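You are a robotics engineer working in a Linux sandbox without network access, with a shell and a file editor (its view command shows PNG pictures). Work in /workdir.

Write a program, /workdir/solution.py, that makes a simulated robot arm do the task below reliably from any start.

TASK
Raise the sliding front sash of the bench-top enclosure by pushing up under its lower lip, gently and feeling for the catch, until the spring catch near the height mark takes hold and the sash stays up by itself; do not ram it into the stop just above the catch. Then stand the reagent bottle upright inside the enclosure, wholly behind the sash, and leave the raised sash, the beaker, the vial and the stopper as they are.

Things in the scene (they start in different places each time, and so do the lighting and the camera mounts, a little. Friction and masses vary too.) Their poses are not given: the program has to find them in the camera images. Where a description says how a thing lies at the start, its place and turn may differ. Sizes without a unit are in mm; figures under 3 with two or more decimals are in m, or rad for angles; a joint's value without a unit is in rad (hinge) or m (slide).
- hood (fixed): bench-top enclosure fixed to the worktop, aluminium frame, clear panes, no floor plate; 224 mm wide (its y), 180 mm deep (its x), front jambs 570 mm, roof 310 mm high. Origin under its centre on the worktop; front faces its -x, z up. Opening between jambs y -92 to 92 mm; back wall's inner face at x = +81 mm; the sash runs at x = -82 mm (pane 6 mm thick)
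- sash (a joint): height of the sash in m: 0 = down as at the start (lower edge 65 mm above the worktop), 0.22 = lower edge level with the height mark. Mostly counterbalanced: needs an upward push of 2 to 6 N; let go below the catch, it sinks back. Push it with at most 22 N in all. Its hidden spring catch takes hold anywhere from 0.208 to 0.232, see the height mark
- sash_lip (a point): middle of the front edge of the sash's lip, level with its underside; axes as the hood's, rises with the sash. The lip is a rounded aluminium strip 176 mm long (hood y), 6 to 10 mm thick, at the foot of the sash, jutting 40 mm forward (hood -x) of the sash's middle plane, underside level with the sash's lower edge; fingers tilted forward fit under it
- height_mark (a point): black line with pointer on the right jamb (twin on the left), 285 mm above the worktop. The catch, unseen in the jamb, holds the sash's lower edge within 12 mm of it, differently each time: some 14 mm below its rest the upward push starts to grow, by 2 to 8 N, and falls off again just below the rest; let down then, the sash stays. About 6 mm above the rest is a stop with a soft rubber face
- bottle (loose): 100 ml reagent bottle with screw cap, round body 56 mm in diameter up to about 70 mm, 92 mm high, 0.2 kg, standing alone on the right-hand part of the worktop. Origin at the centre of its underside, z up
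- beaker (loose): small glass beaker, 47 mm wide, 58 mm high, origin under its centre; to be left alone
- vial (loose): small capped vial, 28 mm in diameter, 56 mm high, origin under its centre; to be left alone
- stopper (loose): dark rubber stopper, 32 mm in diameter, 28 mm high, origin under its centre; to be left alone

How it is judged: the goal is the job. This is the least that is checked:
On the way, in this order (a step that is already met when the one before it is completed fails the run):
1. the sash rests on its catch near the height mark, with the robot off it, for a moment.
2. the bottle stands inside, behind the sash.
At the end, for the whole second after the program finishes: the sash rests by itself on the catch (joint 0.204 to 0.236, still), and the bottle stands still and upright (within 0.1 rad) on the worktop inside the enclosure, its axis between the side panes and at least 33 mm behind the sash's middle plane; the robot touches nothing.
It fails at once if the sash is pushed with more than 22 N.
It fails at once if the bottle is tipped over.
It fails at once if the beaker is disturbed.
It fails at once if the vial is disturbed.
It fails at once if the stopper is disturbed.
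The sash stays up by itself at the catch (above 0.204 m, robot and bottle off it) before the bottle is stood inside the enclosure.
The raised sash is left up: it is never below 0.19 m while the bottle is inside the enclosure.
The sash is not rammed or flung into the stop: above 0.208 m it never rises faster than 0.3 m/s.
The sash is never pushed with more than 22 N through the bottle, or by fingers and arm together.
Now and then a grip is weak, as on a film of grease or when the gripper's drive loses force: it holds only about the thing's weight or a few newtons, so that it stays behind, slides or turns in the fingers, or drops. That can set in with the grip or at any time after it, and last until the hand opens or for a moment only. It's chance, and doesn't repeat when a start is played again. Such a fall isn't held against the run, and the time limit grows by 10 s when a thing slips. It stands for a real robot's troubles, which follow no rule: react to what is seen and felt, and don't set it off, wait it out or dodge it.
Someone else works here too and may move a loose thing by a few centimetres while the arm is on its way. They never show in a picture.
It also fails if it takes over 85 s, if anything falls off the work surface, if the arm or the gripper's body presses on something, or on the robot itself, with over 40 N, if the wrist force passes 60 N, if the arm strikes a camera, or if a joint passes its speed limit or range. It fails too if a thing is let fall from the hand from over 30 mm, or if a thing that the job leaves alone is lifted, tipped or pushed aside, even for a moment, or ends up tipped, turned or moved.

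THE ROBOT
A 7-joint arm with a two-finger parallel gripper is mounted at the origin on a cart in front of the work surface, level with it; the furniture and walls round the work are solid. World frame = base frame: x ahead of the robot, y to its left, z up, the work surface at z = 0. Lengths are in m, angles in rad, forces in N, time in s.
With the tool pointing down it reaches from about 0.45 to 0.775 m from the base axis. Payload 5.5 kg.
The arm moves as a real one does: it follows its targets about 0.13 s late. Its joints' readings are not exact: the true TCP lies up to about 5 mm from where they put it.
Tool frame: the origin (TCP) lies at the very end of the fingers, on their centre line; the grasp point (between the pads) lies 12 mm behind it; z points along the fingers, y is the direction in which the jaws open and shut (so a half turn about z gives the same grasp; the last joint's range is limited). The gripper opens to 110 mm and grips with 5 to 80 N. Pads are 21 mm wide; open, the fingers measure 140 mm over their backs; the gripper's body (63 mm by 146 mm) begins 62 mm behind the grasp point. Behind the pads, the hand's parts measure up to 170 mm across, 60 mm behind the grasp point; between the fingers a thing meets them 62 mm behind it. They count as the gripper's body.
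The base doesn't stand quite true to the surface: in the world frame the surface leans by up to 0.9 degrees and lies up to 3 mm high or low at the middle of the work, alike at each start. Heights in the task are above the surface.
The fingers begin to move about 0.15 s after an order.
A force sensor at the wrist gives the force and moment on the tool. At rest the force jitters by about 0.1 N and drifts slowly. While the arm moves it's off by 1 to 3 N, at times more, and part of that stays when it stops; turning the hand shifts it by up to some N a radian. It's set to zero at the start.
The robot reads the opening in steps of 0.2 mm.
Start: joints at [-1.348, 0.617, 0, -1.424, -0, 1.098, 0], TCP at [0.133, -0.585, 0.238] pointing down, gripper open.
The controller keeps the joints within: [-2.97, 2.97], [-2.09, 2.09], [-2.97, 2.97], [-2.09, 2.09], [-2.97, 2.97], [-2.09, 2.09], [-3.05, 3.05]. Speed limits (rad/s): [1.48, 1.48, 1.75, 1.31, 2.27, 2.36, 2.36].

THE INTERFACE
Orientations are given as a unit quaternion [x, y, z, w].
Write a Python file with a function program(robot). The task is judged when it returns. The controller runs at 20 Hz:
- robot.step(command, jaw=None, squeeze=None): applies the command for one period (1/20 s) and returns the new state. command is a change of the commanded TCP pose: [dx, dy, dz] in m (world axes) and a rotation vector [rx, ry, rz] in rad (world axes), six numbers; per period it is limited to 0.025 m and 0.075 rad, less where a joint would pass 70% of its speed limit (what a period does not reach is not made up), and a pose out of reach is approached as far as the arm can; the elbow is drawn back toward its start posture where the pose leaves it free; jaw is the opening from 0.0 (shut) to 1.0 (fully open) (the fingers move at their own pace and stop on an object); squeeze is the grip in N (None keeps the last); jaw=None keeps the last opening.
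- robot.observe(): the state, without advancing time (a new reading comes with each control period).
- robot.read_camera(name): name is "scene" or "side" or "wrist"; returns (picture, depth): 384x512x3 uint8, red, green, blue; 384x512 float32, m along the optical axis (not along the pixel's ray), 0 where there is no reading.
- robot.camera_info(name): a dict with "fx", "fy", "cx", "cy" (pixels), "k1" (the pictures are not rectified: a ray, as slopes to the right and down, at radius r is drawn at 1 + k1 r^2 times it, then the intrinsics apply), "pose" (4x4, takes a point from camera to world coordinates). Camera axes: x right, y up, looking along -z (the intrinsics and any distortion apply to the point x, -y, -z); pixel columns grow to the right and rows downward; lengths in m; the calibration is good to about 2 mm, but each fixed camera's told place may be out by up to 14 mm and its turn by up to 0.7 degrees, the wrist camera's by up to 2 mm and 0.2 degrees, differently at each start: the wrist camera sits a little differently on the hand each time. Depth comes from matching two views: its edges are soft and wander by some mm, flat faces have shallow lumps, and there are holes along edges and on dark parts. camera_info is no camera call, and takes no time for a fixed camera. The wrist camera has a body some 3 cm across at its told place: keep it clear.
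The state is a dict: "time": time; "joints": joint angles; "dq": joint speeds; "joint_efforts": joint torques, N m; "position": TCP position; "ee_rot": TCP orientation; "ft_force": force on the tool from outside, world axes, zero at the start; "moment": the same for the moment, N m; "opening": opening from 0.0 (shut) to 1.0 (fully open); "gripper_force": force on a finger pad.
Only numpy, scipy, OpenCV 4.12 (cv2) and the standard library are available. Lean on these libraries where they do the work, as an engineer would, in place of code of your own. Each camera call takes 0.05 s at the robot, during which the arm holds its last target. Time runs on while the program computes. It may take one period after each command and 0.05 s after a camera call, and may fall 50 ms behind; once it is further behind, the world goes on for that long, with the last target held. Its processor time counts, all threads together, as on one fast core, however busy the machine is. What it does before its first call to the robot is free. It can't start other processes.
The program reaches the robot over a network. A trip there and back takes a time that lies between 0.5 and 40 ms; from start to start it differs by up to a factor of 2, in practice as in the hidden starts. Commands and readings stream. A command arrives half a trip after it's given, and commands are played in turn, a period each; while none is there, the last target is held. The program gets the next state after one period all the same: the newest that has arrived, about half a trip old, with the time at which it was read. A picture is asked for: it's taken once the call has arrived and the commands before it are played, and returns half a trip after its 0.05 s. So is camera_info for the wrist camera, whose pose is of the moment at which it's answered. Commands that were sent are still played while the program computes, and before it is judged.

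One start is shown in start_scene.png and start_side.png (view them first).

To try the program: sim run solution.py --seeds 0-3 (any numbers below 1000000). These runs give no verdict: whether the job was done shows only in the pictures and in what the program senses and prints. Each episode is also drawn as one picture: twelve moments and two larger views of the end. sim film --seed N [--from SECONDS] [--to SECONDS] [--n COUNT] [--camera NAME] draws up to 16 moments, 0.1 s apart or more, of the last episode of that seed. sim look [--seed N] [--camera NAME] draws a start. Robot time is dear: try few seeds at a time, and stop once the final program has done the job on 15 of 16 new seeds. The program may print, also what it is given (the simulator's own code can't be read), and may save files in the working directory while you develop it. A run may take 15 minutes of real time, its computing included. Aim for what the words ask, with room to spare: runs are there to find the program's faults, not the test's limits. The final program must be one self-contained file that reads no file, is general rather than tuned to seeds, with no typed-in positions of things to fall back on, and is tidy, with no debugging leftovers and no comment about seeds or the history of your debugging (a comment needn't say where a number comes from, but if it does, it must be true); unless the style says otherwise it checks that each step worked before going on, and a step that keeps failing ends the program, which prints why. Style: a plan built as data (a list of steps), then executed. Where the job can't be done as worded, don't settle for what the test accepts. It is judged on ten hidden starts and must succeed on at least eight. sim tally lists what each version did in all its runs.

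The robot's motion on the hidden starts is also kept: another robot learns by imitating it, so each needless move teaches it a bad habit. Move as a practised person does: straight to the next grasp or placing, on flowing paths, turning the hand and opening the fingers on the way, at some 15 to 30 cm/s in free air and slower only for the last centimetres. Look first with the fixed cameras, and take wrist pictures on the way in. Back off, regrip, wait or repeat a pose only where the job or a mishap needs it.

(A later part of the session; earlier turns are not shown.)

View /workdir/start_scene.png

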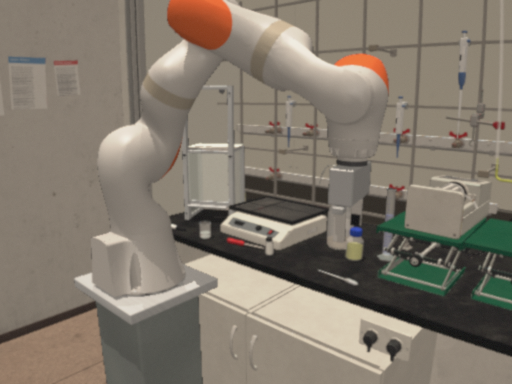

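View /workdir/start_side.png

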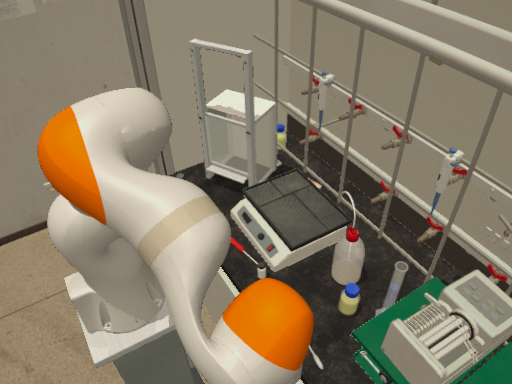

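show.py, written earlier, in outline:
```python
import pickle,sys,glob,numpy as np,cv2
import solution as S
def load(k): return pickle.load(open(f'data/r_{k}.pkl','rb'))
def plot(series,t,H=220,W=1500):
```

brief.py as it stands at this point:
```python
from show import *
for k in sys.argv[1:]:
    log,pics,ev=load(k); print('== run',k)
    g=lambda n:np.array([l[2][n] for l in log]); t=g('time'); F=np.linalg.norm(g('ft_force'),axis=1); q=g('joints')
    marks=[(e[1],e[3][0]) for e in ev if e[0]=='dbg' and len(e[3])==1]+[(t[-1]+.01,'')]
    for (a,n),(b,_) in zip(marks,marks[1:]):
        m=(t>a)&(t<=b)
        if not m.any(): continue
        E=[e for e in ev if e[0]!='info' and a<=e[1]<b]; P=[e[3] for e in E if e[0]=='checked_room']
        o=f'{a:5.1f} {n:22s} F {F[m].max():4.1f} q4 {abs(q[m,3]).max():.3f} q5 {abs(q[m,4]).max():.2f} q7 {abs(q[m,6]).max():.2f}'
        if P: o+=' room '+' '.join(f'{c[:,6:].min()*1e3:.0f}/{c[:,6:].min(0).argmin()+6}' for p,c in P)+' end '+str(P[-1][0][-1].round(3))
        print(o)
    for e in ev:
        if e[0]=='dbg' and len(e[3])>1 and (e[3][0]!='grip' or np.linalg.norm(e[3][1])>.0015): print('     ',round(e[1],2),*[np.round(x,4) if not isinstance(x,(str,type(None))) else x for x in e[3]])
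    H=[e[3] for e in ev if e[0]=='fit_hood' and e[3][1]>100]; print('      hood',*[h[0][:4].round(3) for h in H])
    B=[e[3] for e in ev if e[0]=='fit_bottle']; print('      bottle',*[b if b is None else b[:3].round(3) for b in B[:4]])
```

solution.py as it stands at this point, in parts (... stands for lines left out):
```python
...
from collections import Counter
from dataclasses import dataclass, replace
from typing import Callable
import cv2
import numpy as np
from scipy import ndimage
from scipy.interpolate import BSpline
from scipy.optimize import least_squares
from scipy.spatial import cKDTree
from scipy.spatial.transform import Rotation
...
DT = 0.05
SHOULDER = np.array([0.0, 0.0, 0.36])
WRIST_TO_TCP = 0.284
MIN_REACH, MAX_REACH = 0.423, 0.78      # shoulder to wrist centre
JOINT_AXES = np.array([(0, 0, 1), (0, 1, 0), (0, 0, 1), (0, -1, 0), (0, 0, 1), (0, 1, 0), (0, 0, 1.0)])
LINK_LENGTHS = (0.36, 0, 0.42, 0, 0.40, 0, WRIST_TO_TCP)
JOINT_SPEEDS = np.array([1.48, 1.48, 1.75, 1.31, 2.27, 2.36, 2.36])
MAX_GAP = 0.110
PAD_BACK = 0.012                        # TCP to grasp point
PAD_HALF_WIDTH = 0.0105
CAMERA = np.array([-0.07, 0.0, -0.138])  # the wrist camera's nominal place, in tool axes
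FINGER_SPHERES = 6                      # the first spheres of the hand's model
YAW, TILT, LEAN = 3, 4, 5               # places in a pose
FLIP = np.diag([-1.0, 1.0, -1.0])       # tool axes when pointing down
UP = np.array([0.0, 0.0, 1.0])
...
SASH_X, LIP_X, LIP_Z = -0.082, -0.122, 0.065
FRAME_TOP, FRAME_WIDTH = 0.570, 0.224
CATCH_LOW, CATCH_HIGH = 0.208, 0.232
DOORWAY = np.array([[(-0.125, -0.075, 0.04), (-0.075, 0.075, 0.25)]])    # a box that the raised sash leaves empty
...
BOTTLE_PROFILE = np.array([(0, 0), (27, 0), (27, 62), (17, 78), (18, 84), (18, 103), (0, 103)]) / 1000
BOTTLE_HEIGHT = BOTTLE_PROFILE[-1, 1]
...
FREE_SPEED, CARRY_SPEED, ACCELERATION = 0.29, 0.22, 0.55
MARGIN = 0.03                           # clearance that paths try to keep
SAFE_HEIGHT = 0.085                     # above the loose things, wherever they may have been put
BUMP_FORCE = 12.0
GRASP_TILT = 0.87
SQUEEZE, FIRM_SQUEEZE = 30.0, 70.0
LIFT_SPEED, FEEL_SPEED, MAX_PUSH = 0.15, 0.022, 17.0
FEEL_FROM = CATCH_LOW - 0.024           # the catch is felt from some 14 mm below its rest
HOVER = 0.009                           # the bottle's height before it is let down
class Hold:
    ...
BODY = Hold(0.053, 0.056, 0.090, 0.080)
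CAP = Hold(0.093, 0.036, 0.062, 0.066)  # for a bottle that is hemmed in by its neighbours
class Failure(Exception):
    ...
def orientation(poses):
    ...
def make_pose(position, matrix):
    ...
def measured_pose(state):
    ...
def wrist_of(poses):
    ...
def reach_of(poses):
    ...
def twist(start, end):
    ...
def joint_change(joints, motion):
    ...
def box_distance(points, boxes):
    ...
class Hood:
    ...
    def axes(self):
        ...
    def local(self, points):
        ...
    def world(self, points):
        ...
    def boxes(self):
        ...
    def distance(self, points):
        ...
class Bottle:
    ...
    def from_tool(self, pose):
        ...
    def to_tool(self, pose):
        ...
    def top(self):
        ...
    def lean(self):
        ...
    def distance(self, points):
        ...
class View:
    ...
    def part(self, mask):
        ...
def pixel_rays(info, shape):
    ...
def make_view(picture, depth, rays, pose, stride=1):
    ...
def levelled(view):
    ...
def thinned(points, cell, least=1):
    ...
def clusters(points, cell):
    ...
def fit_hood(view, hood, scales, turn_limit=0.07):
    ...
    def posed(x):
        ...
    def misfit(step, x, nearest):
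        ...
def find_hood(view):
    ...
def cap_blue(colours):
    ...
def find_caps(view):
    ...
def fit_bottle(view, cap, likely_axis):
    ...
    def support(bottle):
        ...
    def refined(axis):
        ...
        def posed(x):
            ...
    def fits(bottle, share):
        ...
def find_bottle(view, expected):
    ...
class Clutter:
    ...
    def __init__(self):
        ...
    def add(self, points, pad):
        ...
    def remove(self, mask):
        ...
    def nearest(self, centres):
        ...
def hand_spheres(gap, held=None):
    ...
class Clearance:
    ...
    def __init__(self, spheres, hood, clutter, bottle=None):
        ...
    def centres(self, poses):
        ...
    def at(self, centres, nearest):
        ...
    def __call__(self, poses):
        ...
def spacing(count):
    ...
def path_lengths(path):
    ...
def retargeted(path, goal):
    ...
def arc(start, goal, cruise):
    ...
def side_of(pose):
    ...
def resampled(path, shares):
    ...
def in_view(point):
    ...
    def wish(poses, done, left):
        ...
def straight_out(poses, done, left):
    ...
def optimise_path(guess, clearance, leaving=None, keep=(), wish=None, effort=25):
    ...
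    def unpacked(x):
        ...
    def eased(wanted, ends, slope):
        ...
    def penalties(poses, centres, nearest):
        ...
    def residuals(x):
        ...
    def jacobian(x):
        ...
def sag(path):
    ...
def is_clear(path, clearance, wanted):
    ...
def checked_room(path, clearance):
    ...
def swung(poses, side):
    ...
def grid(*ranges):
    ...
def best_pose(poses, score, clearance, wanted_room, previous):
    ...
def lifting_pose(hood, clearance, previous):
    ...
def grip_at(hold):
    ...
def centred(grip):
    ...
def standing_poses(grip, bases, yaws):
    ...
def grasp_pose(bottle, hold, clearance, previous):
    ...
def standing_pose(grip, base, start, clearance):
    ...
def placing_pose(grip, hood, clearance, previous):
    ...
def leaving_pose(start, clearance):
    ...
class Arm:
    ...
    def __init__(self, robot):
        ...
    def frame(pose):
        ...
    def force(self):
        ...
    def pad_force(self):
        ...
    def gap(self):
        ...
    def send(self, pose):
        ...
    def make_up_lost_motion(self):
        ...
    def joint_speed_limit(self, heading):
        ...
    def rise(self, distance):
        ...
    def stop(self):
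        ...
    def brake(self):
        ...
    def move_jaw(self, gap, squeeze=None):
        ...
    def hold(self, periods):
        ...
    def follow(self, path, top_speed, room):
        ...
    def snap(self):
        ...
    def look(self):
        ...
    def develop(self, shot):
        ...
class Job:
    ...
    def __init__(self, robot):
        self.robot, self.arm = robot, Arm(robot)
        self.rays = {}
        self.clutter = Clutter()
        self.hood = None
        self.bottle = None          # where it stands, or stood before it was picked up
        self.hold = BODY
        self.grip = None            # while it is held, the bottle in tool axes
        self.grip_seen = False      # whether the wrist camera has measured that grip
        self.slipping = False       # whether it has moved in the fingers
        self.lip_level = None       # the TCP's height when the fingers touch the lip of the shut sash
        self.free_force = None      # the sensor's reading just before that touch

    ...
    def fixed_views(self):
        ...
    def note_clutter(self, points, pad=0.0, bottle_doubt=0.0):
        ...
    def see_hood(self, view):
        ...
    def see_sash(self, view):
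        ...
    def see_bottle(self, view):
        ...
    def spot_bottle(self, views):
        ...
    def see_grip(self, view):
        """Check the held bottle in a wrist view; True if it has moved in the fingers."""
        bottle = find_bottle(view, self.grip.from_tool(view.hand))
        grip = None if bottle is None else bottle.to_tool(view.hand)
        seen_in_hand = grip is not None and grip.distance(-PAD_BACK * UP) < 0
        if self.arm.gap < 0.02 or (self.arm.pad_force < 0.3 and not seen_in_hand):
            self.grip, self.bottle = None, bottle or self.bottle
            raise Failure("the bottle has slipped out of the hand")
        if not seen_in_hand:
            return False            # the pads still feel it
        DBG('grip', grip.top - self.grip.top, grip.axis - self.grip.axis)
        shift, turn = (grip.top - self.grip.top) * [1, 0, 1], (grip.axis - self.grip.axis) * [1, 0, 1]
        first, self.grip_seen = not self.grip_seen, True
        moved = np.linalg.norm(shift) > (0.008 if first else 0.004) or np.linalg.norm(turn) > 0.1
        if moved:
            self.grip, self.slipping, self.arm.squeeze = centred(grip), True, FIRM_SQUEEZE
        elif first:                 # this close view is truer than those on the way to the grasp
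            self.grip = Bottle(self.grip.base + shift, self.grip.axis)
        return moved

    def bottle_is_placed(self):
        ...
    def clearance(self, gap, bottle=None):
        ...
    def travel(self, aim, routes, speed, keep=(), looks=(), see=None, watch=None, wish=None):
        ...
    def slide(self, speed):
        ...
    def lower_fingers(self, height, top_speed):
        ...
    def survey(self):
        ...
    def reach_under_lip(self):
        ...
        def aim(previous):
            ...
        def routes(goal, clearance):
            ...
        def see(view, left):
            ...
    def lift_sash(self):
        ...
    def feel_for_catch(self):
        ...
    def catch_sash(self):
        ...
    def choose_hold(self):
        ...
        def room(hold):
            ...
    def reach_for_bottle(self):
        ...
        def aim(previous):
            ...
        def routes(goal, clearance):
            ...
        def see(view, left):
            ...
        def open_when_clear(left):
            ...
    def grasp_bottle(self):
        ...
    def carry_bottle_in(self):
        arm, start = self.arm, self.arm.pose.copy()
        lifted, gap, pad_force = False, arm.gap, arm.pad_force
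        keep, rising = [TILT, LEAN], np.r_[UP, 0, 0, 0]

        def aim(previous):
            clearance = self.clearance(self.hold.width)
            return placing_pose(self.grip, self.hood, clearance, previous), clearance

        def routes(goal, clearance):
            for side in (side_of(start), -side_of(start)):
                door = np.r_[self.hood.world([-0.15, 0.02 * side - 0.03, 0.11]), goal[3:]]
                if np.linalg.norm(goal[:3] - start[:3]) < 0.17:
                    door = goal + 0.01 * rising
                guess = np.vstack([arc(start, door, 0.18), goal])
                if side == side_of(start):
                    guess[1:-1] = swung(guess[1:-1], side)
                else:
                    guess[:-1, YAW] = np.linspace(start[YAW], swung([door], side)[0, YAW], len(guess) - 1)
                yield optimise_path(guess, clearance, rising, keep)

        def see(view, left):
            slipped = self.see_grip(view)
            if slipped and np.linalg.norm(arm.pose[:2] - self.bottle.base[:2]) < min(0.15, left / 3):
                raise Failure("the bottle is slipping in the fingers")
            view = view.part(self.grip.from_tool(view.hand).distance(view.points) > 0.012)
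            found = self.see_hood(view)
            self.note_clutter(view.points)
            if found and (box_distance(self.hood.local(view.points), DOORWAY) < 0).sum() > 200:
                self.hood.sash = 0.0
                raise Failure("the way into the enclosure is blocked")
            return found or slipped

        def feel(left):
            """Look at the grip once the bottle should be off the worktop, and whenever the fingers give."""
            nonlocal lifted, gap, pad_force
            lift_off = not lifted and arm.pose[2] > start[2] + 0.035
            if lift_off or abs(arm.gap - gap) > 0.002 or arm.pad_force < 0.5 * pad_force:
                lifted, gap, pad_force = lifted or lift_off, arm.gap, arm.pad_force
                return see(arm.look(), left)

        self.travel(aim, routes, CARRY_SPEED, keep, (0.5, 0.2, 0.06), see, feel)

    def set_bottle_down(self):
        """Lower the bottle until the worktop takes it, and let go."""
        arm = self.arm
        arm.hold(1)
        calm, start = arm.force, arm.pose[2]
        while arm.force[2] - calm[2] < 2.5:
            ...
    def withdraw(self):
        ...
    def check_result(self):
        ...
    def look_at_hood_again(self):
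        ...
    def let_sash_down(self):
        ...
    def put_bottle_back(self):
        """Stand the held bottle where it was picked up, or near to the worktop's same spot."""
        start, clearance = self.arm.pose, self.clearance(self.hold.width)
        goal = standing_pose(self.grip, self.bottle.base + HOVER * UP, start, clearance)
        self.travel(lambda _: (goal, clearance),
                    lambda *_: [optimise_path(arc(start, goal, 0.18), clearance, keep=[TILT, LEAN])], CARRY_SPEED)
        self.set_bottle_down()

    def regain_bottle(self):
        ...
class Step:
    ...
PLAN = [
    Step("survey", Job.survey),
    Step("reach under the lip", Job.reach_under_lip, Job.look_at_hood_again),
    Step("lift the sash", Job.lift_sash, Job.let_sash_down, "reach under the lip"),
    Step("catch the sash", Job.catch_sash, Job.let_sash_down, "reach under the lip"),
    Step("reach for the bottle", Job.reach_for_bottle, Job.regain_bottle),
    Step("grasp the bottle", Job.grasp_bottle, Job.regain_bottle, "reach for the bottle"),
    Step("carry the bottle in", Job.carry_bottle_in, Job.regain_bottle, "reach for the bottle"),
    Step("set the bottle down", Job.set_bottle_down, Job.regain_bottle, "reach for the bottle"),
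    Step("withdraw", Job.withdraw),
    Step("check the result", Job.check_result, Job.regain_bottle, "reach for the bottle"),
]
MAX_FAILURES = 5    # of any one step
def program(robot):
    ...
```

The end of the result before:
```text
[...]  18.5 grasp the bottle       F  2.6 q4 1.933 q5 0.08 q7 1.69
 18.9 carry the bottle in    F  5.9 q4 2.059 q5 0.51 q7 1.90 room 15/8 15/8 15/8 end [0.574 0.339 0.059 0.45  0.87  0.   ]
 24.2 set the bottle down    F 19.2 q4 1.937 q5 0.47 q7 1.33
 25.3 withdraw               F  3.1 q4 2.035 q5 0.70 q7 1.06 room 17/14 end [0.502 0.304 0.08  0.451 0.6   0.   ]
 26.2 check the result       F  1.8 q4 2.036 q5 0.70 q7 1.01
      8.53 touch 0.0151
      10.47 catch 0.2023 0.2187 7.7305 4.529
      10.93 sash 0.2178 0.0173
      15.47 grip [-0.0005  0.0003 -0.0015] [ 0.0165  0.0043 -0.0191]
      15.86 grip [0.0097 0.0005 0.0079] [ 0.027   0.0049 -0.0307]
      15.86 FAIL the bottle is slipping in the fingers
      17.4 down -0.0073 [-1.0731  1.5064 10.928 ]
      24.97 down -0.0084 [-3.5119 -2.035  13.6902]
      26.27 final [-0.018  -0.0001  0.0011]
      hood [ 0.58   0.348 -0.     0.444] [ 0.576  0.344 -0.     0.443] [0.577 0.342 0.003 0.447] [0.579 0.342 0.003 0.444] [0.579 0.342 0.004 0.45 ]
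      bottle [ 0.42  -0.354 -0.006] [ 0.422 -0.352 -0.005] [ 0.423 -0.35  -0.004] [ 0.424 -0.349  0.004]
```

```bash
cd /workdir && python3 -c "
from show import *
log,_,_=load(41)
for c,j,s in log:
    if 14.9<s['time']<18.1: print(round(s['time'],2),j and round(j,3),round(s['position'][2],4),round(s['opening']*110,1),round(s['gripper_force'],1),np.round(s['ft_force'],1))
print()
for k in range(4,42):
    log,_,ev=load(k); T=[e[1] for e in ev if e[0]=='dbg' and e[3][0] in('carry the bottle in','set the bottle down')]
    if len(T)>1: print(k,round(min(s['gripper_force'] for c,j,s in log if T[0]<s['time']<T[-1] and j==0),1),end='; ')
"; sim tally | tail -30
```

```text
14.94 0.0 0.0417 90.0 0.0 [-0.2 -1.6 -0.8]
14.99 0.0 0.0409 90.0 0.0 [-0.1 -1.3 -0.2]
15.04 0.0 0.0405 90.0 0.0 [-0.2 -1.4 -0.3]
15.09 0.0 0.0404 86.9 0.0 [ 0.1 -1.3  0. ]
15.14 0.0 0.0402 73.1 0.0 [ 0.3 -1.3 -0. ]
15.19 0.0 0.0402 54.7 4.1 [-2.6 -1.   0.4]
15.24 0.0 0.0402 54.3 30.0 [ 0.3 -0.8  0.9]
15.47 0.0 0.0402 54.5 7.0 [ 0.3 -0.9  0.5]
15.61 0.0 0.041 54.5 6.8 [-0.  -1.6 -0.5]
15.66 0.0 0.0416 54.5 6.8 [ 0.2 -1.9 -1.4]
15.71 0.0 0.0431 54.5 6.8 [ 0.1 -1.7 -2.1]
15.76 0.0 0.0459 54.5 6.8 [ 1.1 -0.7 -2. ]
15.81 0.0 0.05 54.5 6.8 [ 1.1 -1.6 -2.1]
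15.86 0.0 0.0554 53.9 30.0 [ 0.9 -1.4 -5.1]
15.98 0.0 0.0713 53.6 70.0 [ 0.7 -0.8 -0.7]
16.03 0.0 0.075 53.4 70.0 [-0.2 -1.9 -4.4]
16.08 0.0 0.079 53.4 70.0 [-1.5 -0.9 -3.1]
16.13 0.0 0.0825 53.4 70.0 [-0.6 -1.  -2. ]
16.35 0.0 0.0869 53.4 70.0 [-0.1 -0.9 -2.7]
16.4 0.0 0.0869 53.4 70.0 [-0.1 -0.7 -2.4]
16.45 0.0 0.0862 53.4 70.0 [-0.1 -0.1 -2. ]
16.5 0.0 0.0846 53.4 70.0 [ 0.4  0.4 -2.2]
16.55 0.0 0.0819 53.4 70.0 [ 0.6  1.3 -1.2]
16.6 0.0 0.0783 53.4 70.0 [-0.1 -0.3 -3. ]
16.65 0.0 0.0742 53.4 70.0 [-0.6 -0.8 -2.6]
16.7 0.0 0.0703 53.4 70.0 [-1.4 -1.3 -3.5]
16.75 0.0 0.067 53.4 70.0 [-0.1 -2.2 -3.4]
16.8 0.0 0.0643 53.4 70.0 [-0.3 -1.8 -3.3]
16.85 0.0 0.0624 53.4 70.0 [ 0.4 -0.8 -3.4]
16.9 0.0 0.0613 53.4 70.0 [ 0.1 -1.2 -2.5]
16.95 0.0 0.0604 53.4 70.0 [ 0.3 -1.1 -2.2]
17.0 0.0 0.0594 53.4 70.0 [ 0.5 -0.3 -1.6]
17.05 0.0 0.0581 53.4 70.0 [ 0.6 -0.7 -2.6]
17.1 0.0 0.0568 53.4 70.0 [ 0.5 -0.6 -2.2]
17.15 0.0 0.0556 53.4 70.0 [ 0.8 -0.9 -2.8]
17.2 0.0 0.0548 53.4 70.0 [ 0.8 -1.4 -2.5]
17.25 0.0 0.0541 53.4 70.0 [ 1.2 -1.1 -2.4]
17.3 0.0 0.0535 53.4 70.0 [ 1.1 -0.9 -2.6]
17.35 0.0 0.0531 53.4 70.0 [ 0.5 -1.  -2.5]
17.4 0.0 0.0527 53.4 70.0 [-0.6  0.7  7.6]
17.45 0.0 0.0526 53.4 70.0 [-1.8  2.5 19.2]
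17.5 0.727 0.0526 53.4 70.0 [-1.9  2.6 18.7]
17.55 0.727 0.0527 53.4 70.0 [-1.4  1.2 10.6]
17.6 0.727 0.0527 53.4 70.0 [-1.   0.6  6.4]
17.65 0.727 0.0527 56.5 0.0 [-0.1 -1.  -0.1]
17.7 0.727 0.0527 69.4 0.0 [ 0.1 -1.1 -0.1]
17.75 0.727 0.0527 76.3 0.0 [ 0.2 -1.1  0. ]
17.8 0.532 0.0527 78.7 0.0 [ 0.1 -1.2  0. ]
18.05 0.727 0.0527 61.0 0.0 [ 0.1 -1.2 -0.1]

4 30.0; 5 29.7; 6 0.0; 7 0.0; 8 30.0; 9 29.8; 10 29.8; 11 30.0; 12 29.9; 13 30.0; 14 30.0; 15 29.9; 16 29.8; 17 28.9; 18 30.0; 19 29.8; 20 30.0; 21 29.9; 22 29.9; 23 29.8; 26 29.7; 27 0.0; 28 29.8; 29 30.0; 30 27.1; 31 29.8; 32 30.0; 33 30.0; 34 29.9; 35 30.0; 36 0.0; 38 0.0; 39 6.5; 40 0.0; 41 0.0; version 1, probe0.py: 32 runs, on seeds 0-31; peak wrist force 0 N, highest fall 0 mm, largest shift of a thing to be left alone 0 mm
version 2, probe1.py: 1 runs, on seeds 0; peak wrist force 72 N, highest fall 0 mm, largest shift of a thing to be left alone 0 mm
version 3, probe1.py: 1 runs, on seeds 0; peak wrist force 1 N, highest fall 0 mm, largest shift of a thing to be left alone 0 mm
version 4, dev.py: 4 runs, on seeds 0; peak wrist force 17 N, highest fall 0 mm, largest shift of a thing to be left alone 0 mm
version 5, dev.py: 32 runs, on seeds 1-12,21-30; peak wrist force 68 N, highest fall 0 mm, largest shift of a thing to be left alone 0 mm
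version 6, devA.py: 3 runs, on seeds 28,30; peak wrist force 17 N, highest fall 82 mm, largest shift of a thing to be left alone 0 mm
version 7, devB.py: 1 runs, on seeds 29; peak wrist force 14 N, highest fall 696 mm, largest shift of a thing to be left alone 92 mm
version 8, devB.py: 1 runs, on seeds 29; peak wrist force 14 N, highest fall 0 mm, largest shift of a thing to be left alone 0 mm
version 9, devB.py: 1 runs, on seeds 29; peak wrist force 19 N, highest fall 0 mm, largest shift of a thing to be left alone 0 mm
The program as it stands hasn't run.
```

```bash
cd /workdir && python3 - <<'E'
def sub(s,a,b,n=1):
    assert s.count(a)==n,(s.count(a),a); return s.replace(a,b)
s=open('job.py').read()
s=sub(s,"        lifted, gap, pad_force = False, arm.gap, arm.pad_force\n","        lifted, gap, last_look = False, arm.gap, np.inf\n")
a=s.index("        def feel(left):"); b=s.index("        self.travel(aim, routes, CARRY_SPEED, keep, (0.5")
s=s[:a]+'''        def feel(left):
            """Look at the grip on lifting off, when the fingers give, and often once it is in doubt."""
            nonlocal lifted, gap, last_look
            self.slipping |= arm.pad_force < SQUEEZE / 2
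            lift_off = not lifted and arm.pose[2] > start[2] + 0.035
            if lift_off or abs(arm.gap - gap) > 0.002 or (self.slipping and last_look - left > 0.08):
                lifted, gap, last_look = lifted or lift_off, arm.gap, left
                return see(arm.look(), left)
            return False

'''+s[b:]
s=sub(s,'''            slipped = self.see_grip(view)
            if slipped and np.linalg.norm(arm.pose[:2] - self.bottle.base[:2]) < min(0.15, left / 3):
                raise Failure("the bottle is slipping in the fingers")
''','''            moved = self.see_grip(view)
            if self.slipping:
                arm.squeeze = FIRM_SQUEEZE
                if np.linalg.norm(arm.pose[:2] - self.bottle.base[:2]) < min(0.15, left / 3):
                    raise Failure("the grip is too weak to set off with")
''')
s=sub(s,"return found or slipped","return found or moved")
s=sub(s,"self.grip, self.slipping, self.arm.squeeze = centred(grip), True, FIRM_SQUEEZE","self.grip, self.slipping = centred(grip), True")
s=sub(s,"# whether it has moved in the fingers","# whether it has moved in the fingers or the grip has gone weak")
s=sub(s,'''        """Stand the held bottle where it was picked up, or near to the worktop's same spot."""
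        start, clearance = self.arm.pose, self.clearance(self.hold.width)
''','''        """Stand the held bottle where it was picked up, unless it has never left the worktop."""
        start, clearance = self.arm.pose, self.clearance(self.hold.width)
        bottle = self.grip.from_tool(start)
        if bottle.base[2] < self.bottle.base[2] + 0.004 and bottle.lean < 0.15:
            self.bottle, self.grip = bottle, None
            return
''')
open('job.py','w').write(s)
E
cat > build.sh <<'E'
cat base.py job.py > debug.py; grep -v "^ *DBG(" debug.py > solution.py
E
sh build.sh; sed -i "s#/workdir/solution.py#/workdir/debug.py#" dev.py devA.py devB.py; python3 -m pyflakes solution.py; awk 'length>120{print FILENAME": "FNR": "length}' base.py job.py; sim run devA.py --seeds 30; python3 brief.py 42; cat job.py
```

```text
base.py: 110: 124
base.py: 398: 123
base.py: 422: 134
base.py: 522: 129
base.py: 523: 128
base.py: 675: 138
base.py: 779: 130
job.py: 34: 121
job.py: 37: 129
seed 30: ran (26.41 s, 0.41 s of it while the program computed)
  peaks (forces smoothed over 0.04 s; joint_speed as a share of its limit): {'wrist_N': 15.58, 'joint_speed': 0.58}
  printed:
    carry the bottle in: the grip is too weak to set off with
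    Done: the sash is on its catch and the bottle stands inside.
    saved 42
seed 30 drawn, picture: /workdir/pics/film_77_30.png
1 run
== run 42
  0.0 reach under the lip    F  4.6 q4 2.058 q5 0.51 q7 1.59 room 20/7 20/7 18/26 end [0.443 0.313 0.032 0.563 0.696 0.56 ]
  5.8 lift the sash          F 10.6 q4 2.053 q5 0.60 q7 1.52
  7.8 catch the sash         F 13.8 q4 2.047 q5 0.66 q7 1.21
 10.1 reach for the bottle   F  3.9 q4 2.058 q5 0.66 q7 1.80 room 20/26 20/21 20/21 20/21 end [ 0.465 -0.368  0.04  -1.558  0.87   0.   ]
 13.8 grasp the bottle       F  2.1 q4 1.817 q5 0.25 q7 1.80
 14.2 carry the bottle in    F  3.2 q4 1.825 q5 0.27 q7 1.80 room 13/8 end [0.559 0.327 0.054 0.563 0.87  0.   ]
 14.6 carry the bottle in*   F  1.9 q4 1.830 q5 0.29 q7 1.81 room 42/17 end [ 0.465 -0.369  0.061 -1.558  0.86   0.   ]
 16.8 reach for the bottle   F  0.8 q4 1.820 q5 0.29 q7 1.82 room 19/21 end [ 0.466 -0.367  0.041 -1.555  0.87   0.   ]
 17.2 grasp the bottle       F  2.4 q4 1.817 q5 0.29 q7 1.83
 17.5 carry the bottle in    F  5.6 q4 2.060 q5 0.61 q7 2.01 room 13/8 13/8 14/8 end [0.562 0.326 0.059 0.564 0.87  0.   ]
 23.0 set the bottle down    F 16.7 q4 1.986 q5 0.51 q7 1.38
 24.1 withdraw               F  2.5 q4 2.050 q5 0.90 q7 1.22 room 17/11 end [ 0.503  0.288  0.057  0.564  0.6   -0.   ]
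 25.0 check the result       F  0.5 q4 2.051 q5 0.91 q7 1.22
      7.75 touch 0.0132
      9.65 catch 0.2015 0.2169 8.7676 4.593
      10.1 sash 0.2168 0.0176
      14.46 grip [0.0033 0.0012 0.0007] [ 0.0052  0.0168 -0.0059]
      14.46 FAIL the grip is too weak to set off with
      14.62 grip [0.0064 0.001  0.0064] [ 0.0065  0.0201 -0.0074]
      16.38 down -0.0141 [-1.1363  0.4224  0.2719]
      16.38 grip [-0.0038  0.0013 -0.0055] [ 0.0073  0.0193 -0.0081]
      18.02 grip [ 0.0002  0.0015 -0.0001] [ 0.0101  0.0235 -0.0114]
      20.3 grip [-0.      0.0015  0.    ] [ 0.0075  0.0237 -0.0084]
      22.43 grip [-0.      0.0017  0.    ] [ 0.0095  0.0242 -0.0107]
      23.83 down -0.0094 [-2.9319 -1.7438  7.5564]
      25.03 final [-0.0188  0.0011 -0.0002]
      hood [0.569 0.331 0.001 0.558] [ 0.567  0.33  -0.001  0.53 ] [ 0.565  0.331 -0.     0.563] [0.568 0.329 0.003 0.559] [0.567 0.329 0.004 0.564]
      bottle [ 0.463 -0.359 -0.005] [ 0.463 -0.361 -0.006] [ 0.463 -0.361 -0.006] [ 0.463 -0.36  -0.005]


# ---------------------------------------------------------------- the job

class Job:
    """What is known of the scene, and the steps that work on it."""

    def __init__(self, robot):
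        self.robot, self.arm = robot, Arm(robot)
        self.rays = {}
        self.clutter = Clutter()
        self.hood = None
        self.bottle = None          # where it stands, or stood before it was picked up
        self.hold = BODY
        self.grip = None            # while it is held, the bottle in tool axes
        self.grip_seen = False      # whether the wrist camera has measured that grip
        self.slipping = False       # whether it has moved in the fingers or the grip has gone weak
        self.lip_level = None       # the TCP's height when the fingers touch the lip of the shut sash
        self.free_force = None      # the sensor's reading just before that touch

    # -- seeing

    def fixed_views(self):
        for name in ("side", "scene"):
            picture, depth = self.robot.read_camera(name)
            info = self.robot.camera_info(name)
            if name not in self.rays:
                self.rays[name] = pixel_rays(info, depth.shape)
            yield levelled(make_view(picture, depth, self.rays[name], info["pose"]))

    def note_clutter(self, points, pad=0.0, bottle_doubt=0.0):
        points = points[(points[:, 2] > 0.015 + pad / 2) & (points[:, 2] < 0.55) & (np.hypot(*points[:, :2].T) < 0.85)]
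        points = thinned(points, 0.008 + 0.4 * pad, 2)
        stray = (points[:, 2] > 0.12) & np.isinf(cKDTree(points).query(points, [3], distance_upper_bound=0.025)[0][:, 0])
        points = points[~stray]     # soft depth edges leave single points in mid-air
        local = self.hood.local(points)
        keep = (np.abs(local[:, :2]) > [0.09 + 2 * pad, 0.122 + 2 * pad]).any(1) & (self.hood.distance(points) > 0.015 + 2 * pad)
        if self.bottle is not None and self.grip is None:
            keep &= self.bottle.distance(points) > 0.012 + 2 * pad + bottle_doubt
        self.clutter.add(points[keep], pad)

    def see_hood(self, view):
        hood, support = fit_hood(view, self.hood, (0.003, 0.004, 0.003, 0.002))
        if support > 100:
            self.hood = hood
        return support > 100

    def see_sash(self, view):
        """Measure the sash's height by the top of its lip; a lip that is out of sight has sunk."""
        local = self.hood.local(view.points)
        lip = (np.abs(local[:, 0] - LIP_X - 0.021) < 0.007) & (np.abs(local[:, 1]) < 0.07) & (local[:, 2] > 0.05)
        self.hood.sash = max(np.median(local[lip, 2]) - LIP_Z - 0.006, 0.0) if lip.sum() > 30 else 0.0

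    def see_bottle(self, view):
        bottle = find_bottle(view, self.bottle)
        if bottle is not None:
            self.bottle = Bottle(bottle.top - BOTTLE_HEIGHT * UP, UP) if bottle.lean < 0.25 else bottle
            self.clutter.remove(self.bottle.distance(self.clutter.points) < 0.012 + 2 * self.clutter.pads)
        return bottle is not None

    def spot_bottle(self, views):
        """Place the bottle roughly, by its cap in the fixed cameras' views."""
        caps = [cap for view in views for cap in find_caps(view) if cap[:, 2].max() < 0.24]
        if caps:
            top = np.median(max(caps, key=len), axis=0)
            if top[2] > 0.6 * BOTTLE_HEIGHT:
                self.bottle = Bottle(np.r_[top[:2], max(top[2] - BOTTLE_HEIGHT, 0)], UP)
            else:       # lying down
                self.bottle = Bottle(top - [BOTTLE_HEIGHT, 0, 0], np.array([1.0, 0, 0]))
        return bool(caps)

    def see_grip(self, view):
        """Check the held bottle in a wrist view; True if it has moved in the fingers."""
        bottle = find_bottle(view, self.grip.from_tool(view.hand))
        grip = None if bottle is None else bottle.to_tool(view.hand)
        seen_in_hand = grip is not None and grip.distance(-PAD_BACK * UP) < 0
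        if self.arm.gap < 0.02 or (self.arm.pad_force < 0.3 and not seen_in_hand):
            self.grip, self.bottle = None, bottle or self.bottle
            raise Failure("the bottle has slipped out of the hand")
        if not seen_in_hand:
            return False            # the pads still feel it
        DBG('grip', grip.top - self.grip.top, grip.axis - self.grip.axis)
        shift, turn = (grip.top - self.grip.top) * [1, 0, 1], (grip.axis - self.grip.axis) * [1, 0, 1]
        first, self.grip_seen = not self.grip_seen, True
        moved = np.linalg.norm(shift) > (0.008 if first else 0.004) or np.linalg.norm(turn) > 0.1
        if moved:
            self.grip, self.slipping = centred(grip), True
        elif first:                 # this close view is truer than those on the way to the grasp
            self.grip = Bottle(self.grip.base + shift, self.grip.axis)
        return moved

    def bottle_is_placed(self):
        x, y, z = self.hood.local(self.bottle.base)
        return self.bottle.lean < 0.1 and SASH_X + 0.04 < x < 0.06 and abs(y) < 0.07 and abs(z) < 0.01

    # -- moving

    def clearance(self, gap, bottle=None):
        return Clearance(hand_spheres(gap, self.grip), self.hood, self.clutter, bottle)

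    def travel(self, aim, routes, speed, keep=(), looks=(), see=None, watch=None, wish=None):
        """Go to aim(previous goal) -> (goal, clearance) by the first clear path of routes(goal, clearance).

        At each distance from the end in looks a wrist view goes to see(); if that reports news,
        the rest of the path is adjusted. watch(distance left) is called every period and may report news too.
        """
        arm, looks = self.arm, list(looks)
        goal, clearance = aim(None)
        tried = []
        for path in routes(goal, clearance):
            tried.append(path)
            if is_clear(path, clearance, 0.007):
                break
        else:
            path = optimise_path(max(tried, key=lambda path: clearance(path)[5:-5].min()), clearance, None, keep, wish)
        steps = arm.follow(path, speed, checked_room(path, clearance))
        shot, news, calm = None, False, arm.force
        while (step := next(steps, None)) is not None:
            rest, left = step
            if np.linalg.norm(arm.force - calm) > BUMP_FORCE:
                back = -0.002 * arm.heading
                arm.stop()
                for _ in range(6):
                    arm.send(arm.pose + back)
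                raise Failure("the hand bumped into something")
            if watch and watch(left):
                news = True
            if news and left > 0.004:
                news = False
                goal, clearance = aim(goal)
                path = retargeted(resampled(rest, spacing(60)), goal)
                if not is_clear(path, clearance, 0.012):
                    path = optimise_path(path, clearance, arm.heading, keep, wish, effort=8)
                steps = arm.follow(path, speed, checked_room(path, clearance))
            elif shot:
                news, shot = see(arm.develop(shot), left), None
            elif looks and left < looks[0]:
                looks = [distance for distance in looks if distance < left]
                shot = arm.snap()

    def slide(self, speed):
        """One period up or down under the lip, giving way sideways so that the fingers don't wedge."""
        force = self.arm.force - self.free_force
        sideways = np.linalg.norm(force[:2]) + 1e-9
        give = 3e-5 * force[:2] * max(0.0, 1 - (1.0 + 0.2 * abs(force[2])) / sideways)
        self.arm.send(self.arm.pose + np.r_[give, speed * DT, 0, 0, 0])
        return self.arm.force - self.free_force

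    def lower_fingers(self, height, top_speed):
        """Go down until the fingers are where they would carry the sash at that height."""
        speed = 0.0
        while (left := self.arm.pose[2] - self.lip_level - height) > 0:
            speed = min(speed + 0.025, top_speed, 0.02 + np.sqrt(0.5 * left))
            self.slide(-speed)

    # -- steps

    def survey(self):
        views, hand = [], self.arm.pose[:2]
        for view in self.fixed_views():
            along = np.clip(view.points[:, :2] @ hand / (hand @ hand), 0, 1)
            views.append(view.part(np.linalg.norm(view.points[:, :2] - along[:, None] * hand, axis=1) > 0.19))
        for view in views:
            self.hood, support = find_hood(view)
            if support > 200:
                break
        else:
            raise Failure("the enclosure is not to be seen")
        self.spot_bottle(views)
        for view in views:
            self.note_clutter(view.points, pad=0.01)

    def reach_under_lip(self):
        arm, confirmed = self.arm, False
        arm.jaw, arm.squeeze = 0.0, 15.0

        def aim(previous):
            clearance = self.clearance(0, self.bottle)
            return lifting_pose(self.hood, clearance, previous), clearance

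        def routes(goal, clearance):
            guess = arc(arm.pose, goal, 0.19)
            share = np.linspace(0, 1, len(guess))
            if abs(goal[LEAN]) < 0.1 and goal[TILT] > 0.58:
                # With reach to spare the hand turns early and tilts late.
                guess[:, YAW] = np.interp(share, [0, 0.85], [arm.pose[YAW], goal[YAW]])
                guess[:, TILT] = arm.pose[TILT] + share ** 2.5 * (goal - arm.pose)[TILT]
                yield optimise_path(guess, clearance, keep=[YAW])
            # Else it tilts early, into line with the forearm: the elbow then follows it and the wrist stays unwound.
            guess = arc(arm.pose, goal, 0.19)
            guess[:, TILT] = np.interp(share, [0, 0.3, 1], [arm.pose[TILT], 0.6, goal[TILT]])
            guess[:, LEAN] = arm.pose[LEAN] + share ** 3 * (goal - arm.pose)[LEAN]
            guess[1:-1] = swung(guess[1:-1], side_of(goal))
            yield optimise_path(guess, clearance, keep=[TILT, LEAN], wish=straight_out)

        def see(view, left):
            nonlocal confirmed
            found = self.see_hood(view)
            confirmed |= found
            if left < 0.1 and not confirmed:
                raise Failure("the wrist camera does not find the lip")
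            seen = left > 0.5 and self.bottle is not None and self.see_bottle(view)
            self.note_clutter(view.points, bottle_doubt=0.0 if seen else 0.04)
            return found

        self.travel(aim, routes, FREE_SPEED, looks=(0.68, 0.25, 0.1), see=see)

    def lift_sash(self):
        """Push the sash up briskly to just below where the catch can begin."""
        arm = self.arm
        arm.hold(1)
        self.free_force, start = arm.force, arm.pose[2]
        self.lip_level, searching, speed = start + 0.013, True, 0.0
        while (left := FEEL_FROM - (arm.pose[2] - self.lip_level)) > 0:
            speed = min(speed + 0.025, 0.05 if searching else LIFT_SPEED, np.sqrt(FEEL_SPEED ** 2 + 0.6 * left))
            force, height = self.slide(speed), arm.state["position"][2]
            if searching and height > start + 0.005 and force[2] < -2.0:
                self.lip_level, searching = height - 0.001, False
            searching &= height < start + 0.02
            if np.linalg.norm(force) > MAX_PUSH:
                arm.stop()
                raise Failure("the sash is stuck")
        DBG('touch', self.lip_level - start)

    def feel_for_catch(self):
        """Creep up until the push has grown and fallen off again; a firm resistance ends it too."""
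        arm, pushes, end = self.arm, [0.0], CATCH_HIGH + 0.011
        onset, plain, peak = None, 0.0, 0.0
        while (height := arm.state["position"][2] - self.lip_level) < end:
            force = self.slide(np.interp(pushes[-1], [8, 13], [FEEL_SPEED, 0.009]))
            if np.linalg.norm(force) > MAX_PUSH:
                break
            pushes.append(-force[2])
            if len(pushes) < 8:
                continue
            if onset is None:
                plain = np.median(pushes[3:])
            extra = np.mean(pushes[-3:]) - plain
            peak = max(peak, extra)
            if onset is None:
                onset = height if extra > 1.0 else None
            elif extra < 0.3 * peak and height - onset < 0.005:
                onset, peak = None, 0.0
            elif extra < 0.3 * peak:
                end = min(end, height + 0.005)
        DBG('catch', onset, height, peak, plain)
        arm.send(np.r_[arm.pose[:2], arm.state["position"][2], arm.pose[3:]])

    def catch_sash(self):
        """Feel for the catch, take the fingers down, and see that the sash stays."""
        for _ in range(2):
            self.feel_for_catch()
            self.lower_fingers(self.arm.pose[2] - self.lip_level - 0.024, 0.08)
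            view = self.arm.look()
            self.see_sash(view)
            over_fingers = self.hood.sash - (view.hand[2] - self.lip_level)
            DBG('sash', self.hood.sash, over_fingers)
            if self.hood.sash > CATCH_LOW - 0.006 and over_fingers > 0.007:
                return
            if over_fingers < -0.015:
                break
            self.lower_fingers(FEEL_FROM, 0.07)
        raise Failure("the sash did not stay up")

    def choose_hold(self):
        """Take the bottle by its body, unless only its cap leaves room for the hand."""
        def room(hold):
            clearance = self.clearance(hold.grasp_gap)
            return clearance(grasp_pose(self.bottle, hold, clearance, None)).min()

        self.hold = CAP if room(BODY) < 0.005 and room(CAP) > room(BODY) else BODY

    def reach_for_bottle(self):
        arm, start = self.arm, self.arm.pose.copy()
        if self.bottle is None or self.bottle.lean > 0.25:
            raise Failure("the bottle is not to be seen standing")
        self.choose_hold()
        wish = in_view(self.bottle.top)

        def aim(previous):
            if previous is None and self.bottle.distance(start[:3]) < 0.05:
                previous = start    # a second try is made from where the hand is
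            goal = grasp_pose(self.bottle, self.hold, self.clearance(self.hold.grasp_gap), previous)
            return goal, self.clearance(self.hold.grasp_gap, self.bottle)

        def routes(goal, clearance):
            guess = arc(start, goal, 0.2)
            share = np.linspace(0, 1, len(guess))
            if self.hood.distance(start[:3]) < 0.03:
                guess[:, :3] -= np.outer(np.interp(share, [0, 0.1, 0.4], [0, 0.05, 0]), self.hood.axes[:, 0])
            if side_of(goal) == side_of(start):
                yield optimise_path([start, *swung(guess[1:-1], side_of(goal)), goal], clearance, wish=wish)
            # Held more upright, the hand can pass closer to the base.
            guess[:, TILT:] *= np.interp(share, [0, 0.3, 0.65, 1], [1, 0.3, 0.3, 1])[:, None]
            yield optimise_path(guess, clearance, wish=wish)
            yield optimise_path(guess, clearance, keep=[TILT], wish=wish)

        def see(view, left):
            seen = self.see_bottle(view)
            if (not seen and left < 0.07) or self.bottle.lean > 0.25:
                raise Failure("the bottle is not standing where it was")
            self.note_clutter(view.points, bottle_doubt=0.0 if seen else 0.04)
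            return True

        def open_when_clear(left):
            if np.linalg.norm(arm.pose[:3] - start[:3]) > 0.1 or left < 0.2:
                arm.jaw = self.hold.grasp_gap / MAX_GAP

        self.travel(aim, routes, FREE_SPEED, (), (0.3, 0.14, 0.05), see, open_when_clear, wish)

    def grasp_bottle(self):
        arm = self.arm
        arm.move_jaw(0.0, SQUEEZE)
        if abs(arm.gap - self.hold.width) > 0.008:
            raise Failure("the fingers missed the bottle")
        self.grip = centred(self.bottle.to_tool(arm.pose))
        self.grip_seen = self.slipping = False

    def carry_bottle_in(self):
        arm, start = self.arm, self.arm.pose.copy()
        lifted, gap, last_look = False, arm.gap, np.inf
        keep, rising = [TILT, LEAN], np.r_[UP, 0, 0, 0]

        def aim(previous):
            clearance = self.clearance(self.hold.width)
            return placing_pose(self.grip, self.hood, clearance, previous), clearance

        def routes(goal, clearance):
            for side in (side_of(start), -side_of(start)):
                door = np.r_[self.hood.world([-0.15, 0.02 * side - 0.03, 0.11]), goal[3:]]
                if np.linalg.norm(goal[:3] - start[:3]) < 0.17:
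                    door = goal + 0.01 * rising
                guess = np.vstack([arc(start, door, 0.18), goal])
                if side == side_of(start):
                    guess[1:-1] = swung(guess[1:-1], side)
                else:
                    guess[:-1, YAW] = np.linspace(start[YAW], swung([door], side)[0, YAW], len(guess) - 1)
                yield optimise_path(guess, clearance, rising, keep)

        def see(view, left):
            moved = self.see_grip(view)
            if self.slipping:
                arm.squeeze = FIRM_SQUEEZE
                if np.linalg.norm(arm.pose[:2] - self.bottle.base[:2]) < min(0.15, left / 3):
                    raise Failure("the grip is too weak to set off with")
            view = view.part(self.grip.from_tool(view.hand).distance(view.points) > 0.012)
            found = self.see_hood(view)
            self.note_clutter(view.points)
            if found and (box_distance(self.hood.local(view.points), DOORWAY) < 0).sum() > 200:
                self.hood.sash = 0.0
                raise Failure("the way into the enclosure is blocked")
            return found or moved

        def feel(left):
            """Look at the grip on lifting off, when the fingers give, and often once it is in doubt."""
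            nonlocal lifted, gap, last_look
            self.slipping |= arm.pad_force < SQUEEZE / 2
            lift_off = not lifted and arm.pose[2] > start[2] + 0.035
            if lift_off or abs(arm.gap - gap) > 0.002 or (self.slipping and last_look - left > 0.08):
                lifted, gap, last_look = lifted or lift_off, arm.gap, left
                return see(arm.look(), left)
            return False

        self.travel(aim, routes, CARRY_SPEED, keep, (0.5, 0.2, 0.06), see, feel)

    def set_bottle_down(self):
        """Lower the bottle until the worktop takes it, and let go."""
        arm = self.arm
        arm.hold(1)
        calm, start = arm.force, arm.pose[2]
        while arm.force[2] - calm[2] < 2.5:
            gone = start - arm.pose[2]
            if gone > HOVER + 0.006:
                break       # a loose grip slides instead of pressing
            arm.rise(-DT * np.interp(gone, [HOVER - 0.006, HOVER - 0.003], [0.03, 0.008]))
        DBG('down', arm.state["position"][2] - start, arm.force - calm)
        if arm.force[2] - calm[2] < 1.0:
            self.see_grip(arm.look())
            if self.grip.from_tool(arm.pose).base[2] > self.hood.origin[2] + 0.004:
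                raise Failure("the worktop was not felt")
        arm.stop()
        self.bottle, self.grip = self.grip.from_tool(arm.pose), None
        arm.move_jaw(self.hold.release_gap)
        if arm.gap < self.hold.width + 0.01:
            raise Failure("the fingers do not open")

    def withdraw(self):
        start, clearance = self.arm.pose, self.clearance(self.hold.release_gap, self.bottle)
        goal = leaving_pose(start, clearance)
        line = np.linspace(start, goal, 40)
        self.travel(lambda _: (goal, clearance), lambda *_: [line], CARRY_SPEED)

    def check_result(self):
        self.arm.hold(1)
        seen = self.see_bottle(self.arm.look()) or self.spot_bottle(self.fixed_views())
        if not (seen and self.bottle_is_placed()):
            raise Failure("the bottle is not seen standing inside")
        DBG('final', self.hood.local(self.bottle.base))

    # -- recoveries; one may return the step to go on with

    def look_at_hood_again(self):
        view = self.arm.look()
        self.see_sash(view)
        self.see_hood(view)
        self.note_clutter(view.points)

    def let_sash_down(self):
        """If the sash rides on the fingers, take it down gently."""
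        self.see_sash(self.arm.look())
        if abs(self.hood.sash - (self.arm.pose[2] - self.lip_level)) < 0.015:
            self.lower_fingers(-0.012, 0.1)
        self.look_at_hood_again()

    def put_bottle_back(self):
        """Stand the held bottle where it was picked up, unless it has never left the worktop."""
        start, clearance = self.arm.pose, self.clearance(self.hold.width)
        bottle = self.grip.from_tool(start)
        if bottle.base[2] < self.bottle.base[2] + 0.004 and bottle.lean < 0.15:
            self.bottle, self.grip = bottle, None
            return
        goal = standing_pose(self.grip, self.bottle.base + HOVER * UP, start, clearance)
        self.travel(lambda _: (goal, clearance),
                    lambda *_: [optimise_path(arc(start, goal, 0.18), clearance, keep=[TILT, LEAN])], CARRY_SPEED)
        self.set_bottle_down()

    def regain_bottle(self):
        """After a slip or a miss: go on if the bottle is still in hand, else find out where it is."""
        arm = self.arm
        if self.grip is not None:
            view = arm.look()
            self.see_grip(view)
            self.see_hood(view)
            if not self.slipping or np.linalg.norm(arm.pose[:2] - self.bottle.base[:2]) > 0.25:
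                return "carry the bottle in"
            self.put_bottle_back()
        arm.move_jaw(self.hold.release_gap)
        for attempt in range(4):
            before = self.bottle
            seen = before is not None and self.see_bottle(arm.look())
            if not seen and not self.spot_bottle(self.fixed_views()):
                raise Failure("the bottle is not to be seen")
            if before is None or np.linalg.norm(self.bottle.top - before.top) < (0.004 if seen else 0.02):
                break
            arm.hold(3)     # it may still be rolling
        return "withdraw" if self.bottle_is_placed() else None


@dataclass
class Step:
    name: str
    action: Callable
    recovery: Callable = None   # done when the action fails
    resume_at: str = None       # the step to go on with after that; by default this one


PLAN = [
    Step("survey", Job.survey),
    Step("reach under the lip", Job.reach_under_lip, Job.look_at_hood_again),
    Step("lift the sash", Job.lift_sash, Job.let_sash_down, "reach under the lip"),
    Step("catch the sash", Job.catch_sash, Job.let_sash_down, "reach under the lip"),
    Step("reach for the bottle", Job.reach_for_bottle, Job.regain_bottle),
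    Step("grasp the bottle", Job.grasp_bottle, Job.regain_bottle, "reach for the bottle"),
    Step("carry the bottle in", Job.carry_bottle_in, Job.regain_bottle, "reach for the bottle"),
    Step("set the bottle down", Job.set_bottle_down, Job.regain_bottle, "reach for the bottle"),
    Step("withdraw", Job.withdraw),
    Step("check the result", Job.check_result, Job.regain_bottle, "reach for the bottle"),
]
MAX_FAILURES = 5    # of any one step


def program(robot):
    job, failures = Job(robot), Counter()
    names = [step.name for step in PLAN]
    index, recovering = 0, False
    while index < len(PLAN):
        step = PLAN[index]
        DBG(step.name + recovering * '*')
        try:
            if recovering:
                resume_at = step.recovery(job) if step.recovery else None
                index, recovering = names.index(resume_at or step.resume_at or step.name), False
            else:
                step.action(job)
                index += 1
        except Failure as failure:
            print(f"{step.name}: {failure}")
            DBG('FAIL', str(failure))
            job.arm.brake()
            failures[step.name] += 1
            if failures[step.name] >= MAX_FAILURES:
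                print(f"Giving up: '{step.name}' keeps failing.")
                return
            recovering = True
    print("Done: the sash is on its catch and the bottle stands inside.")
```

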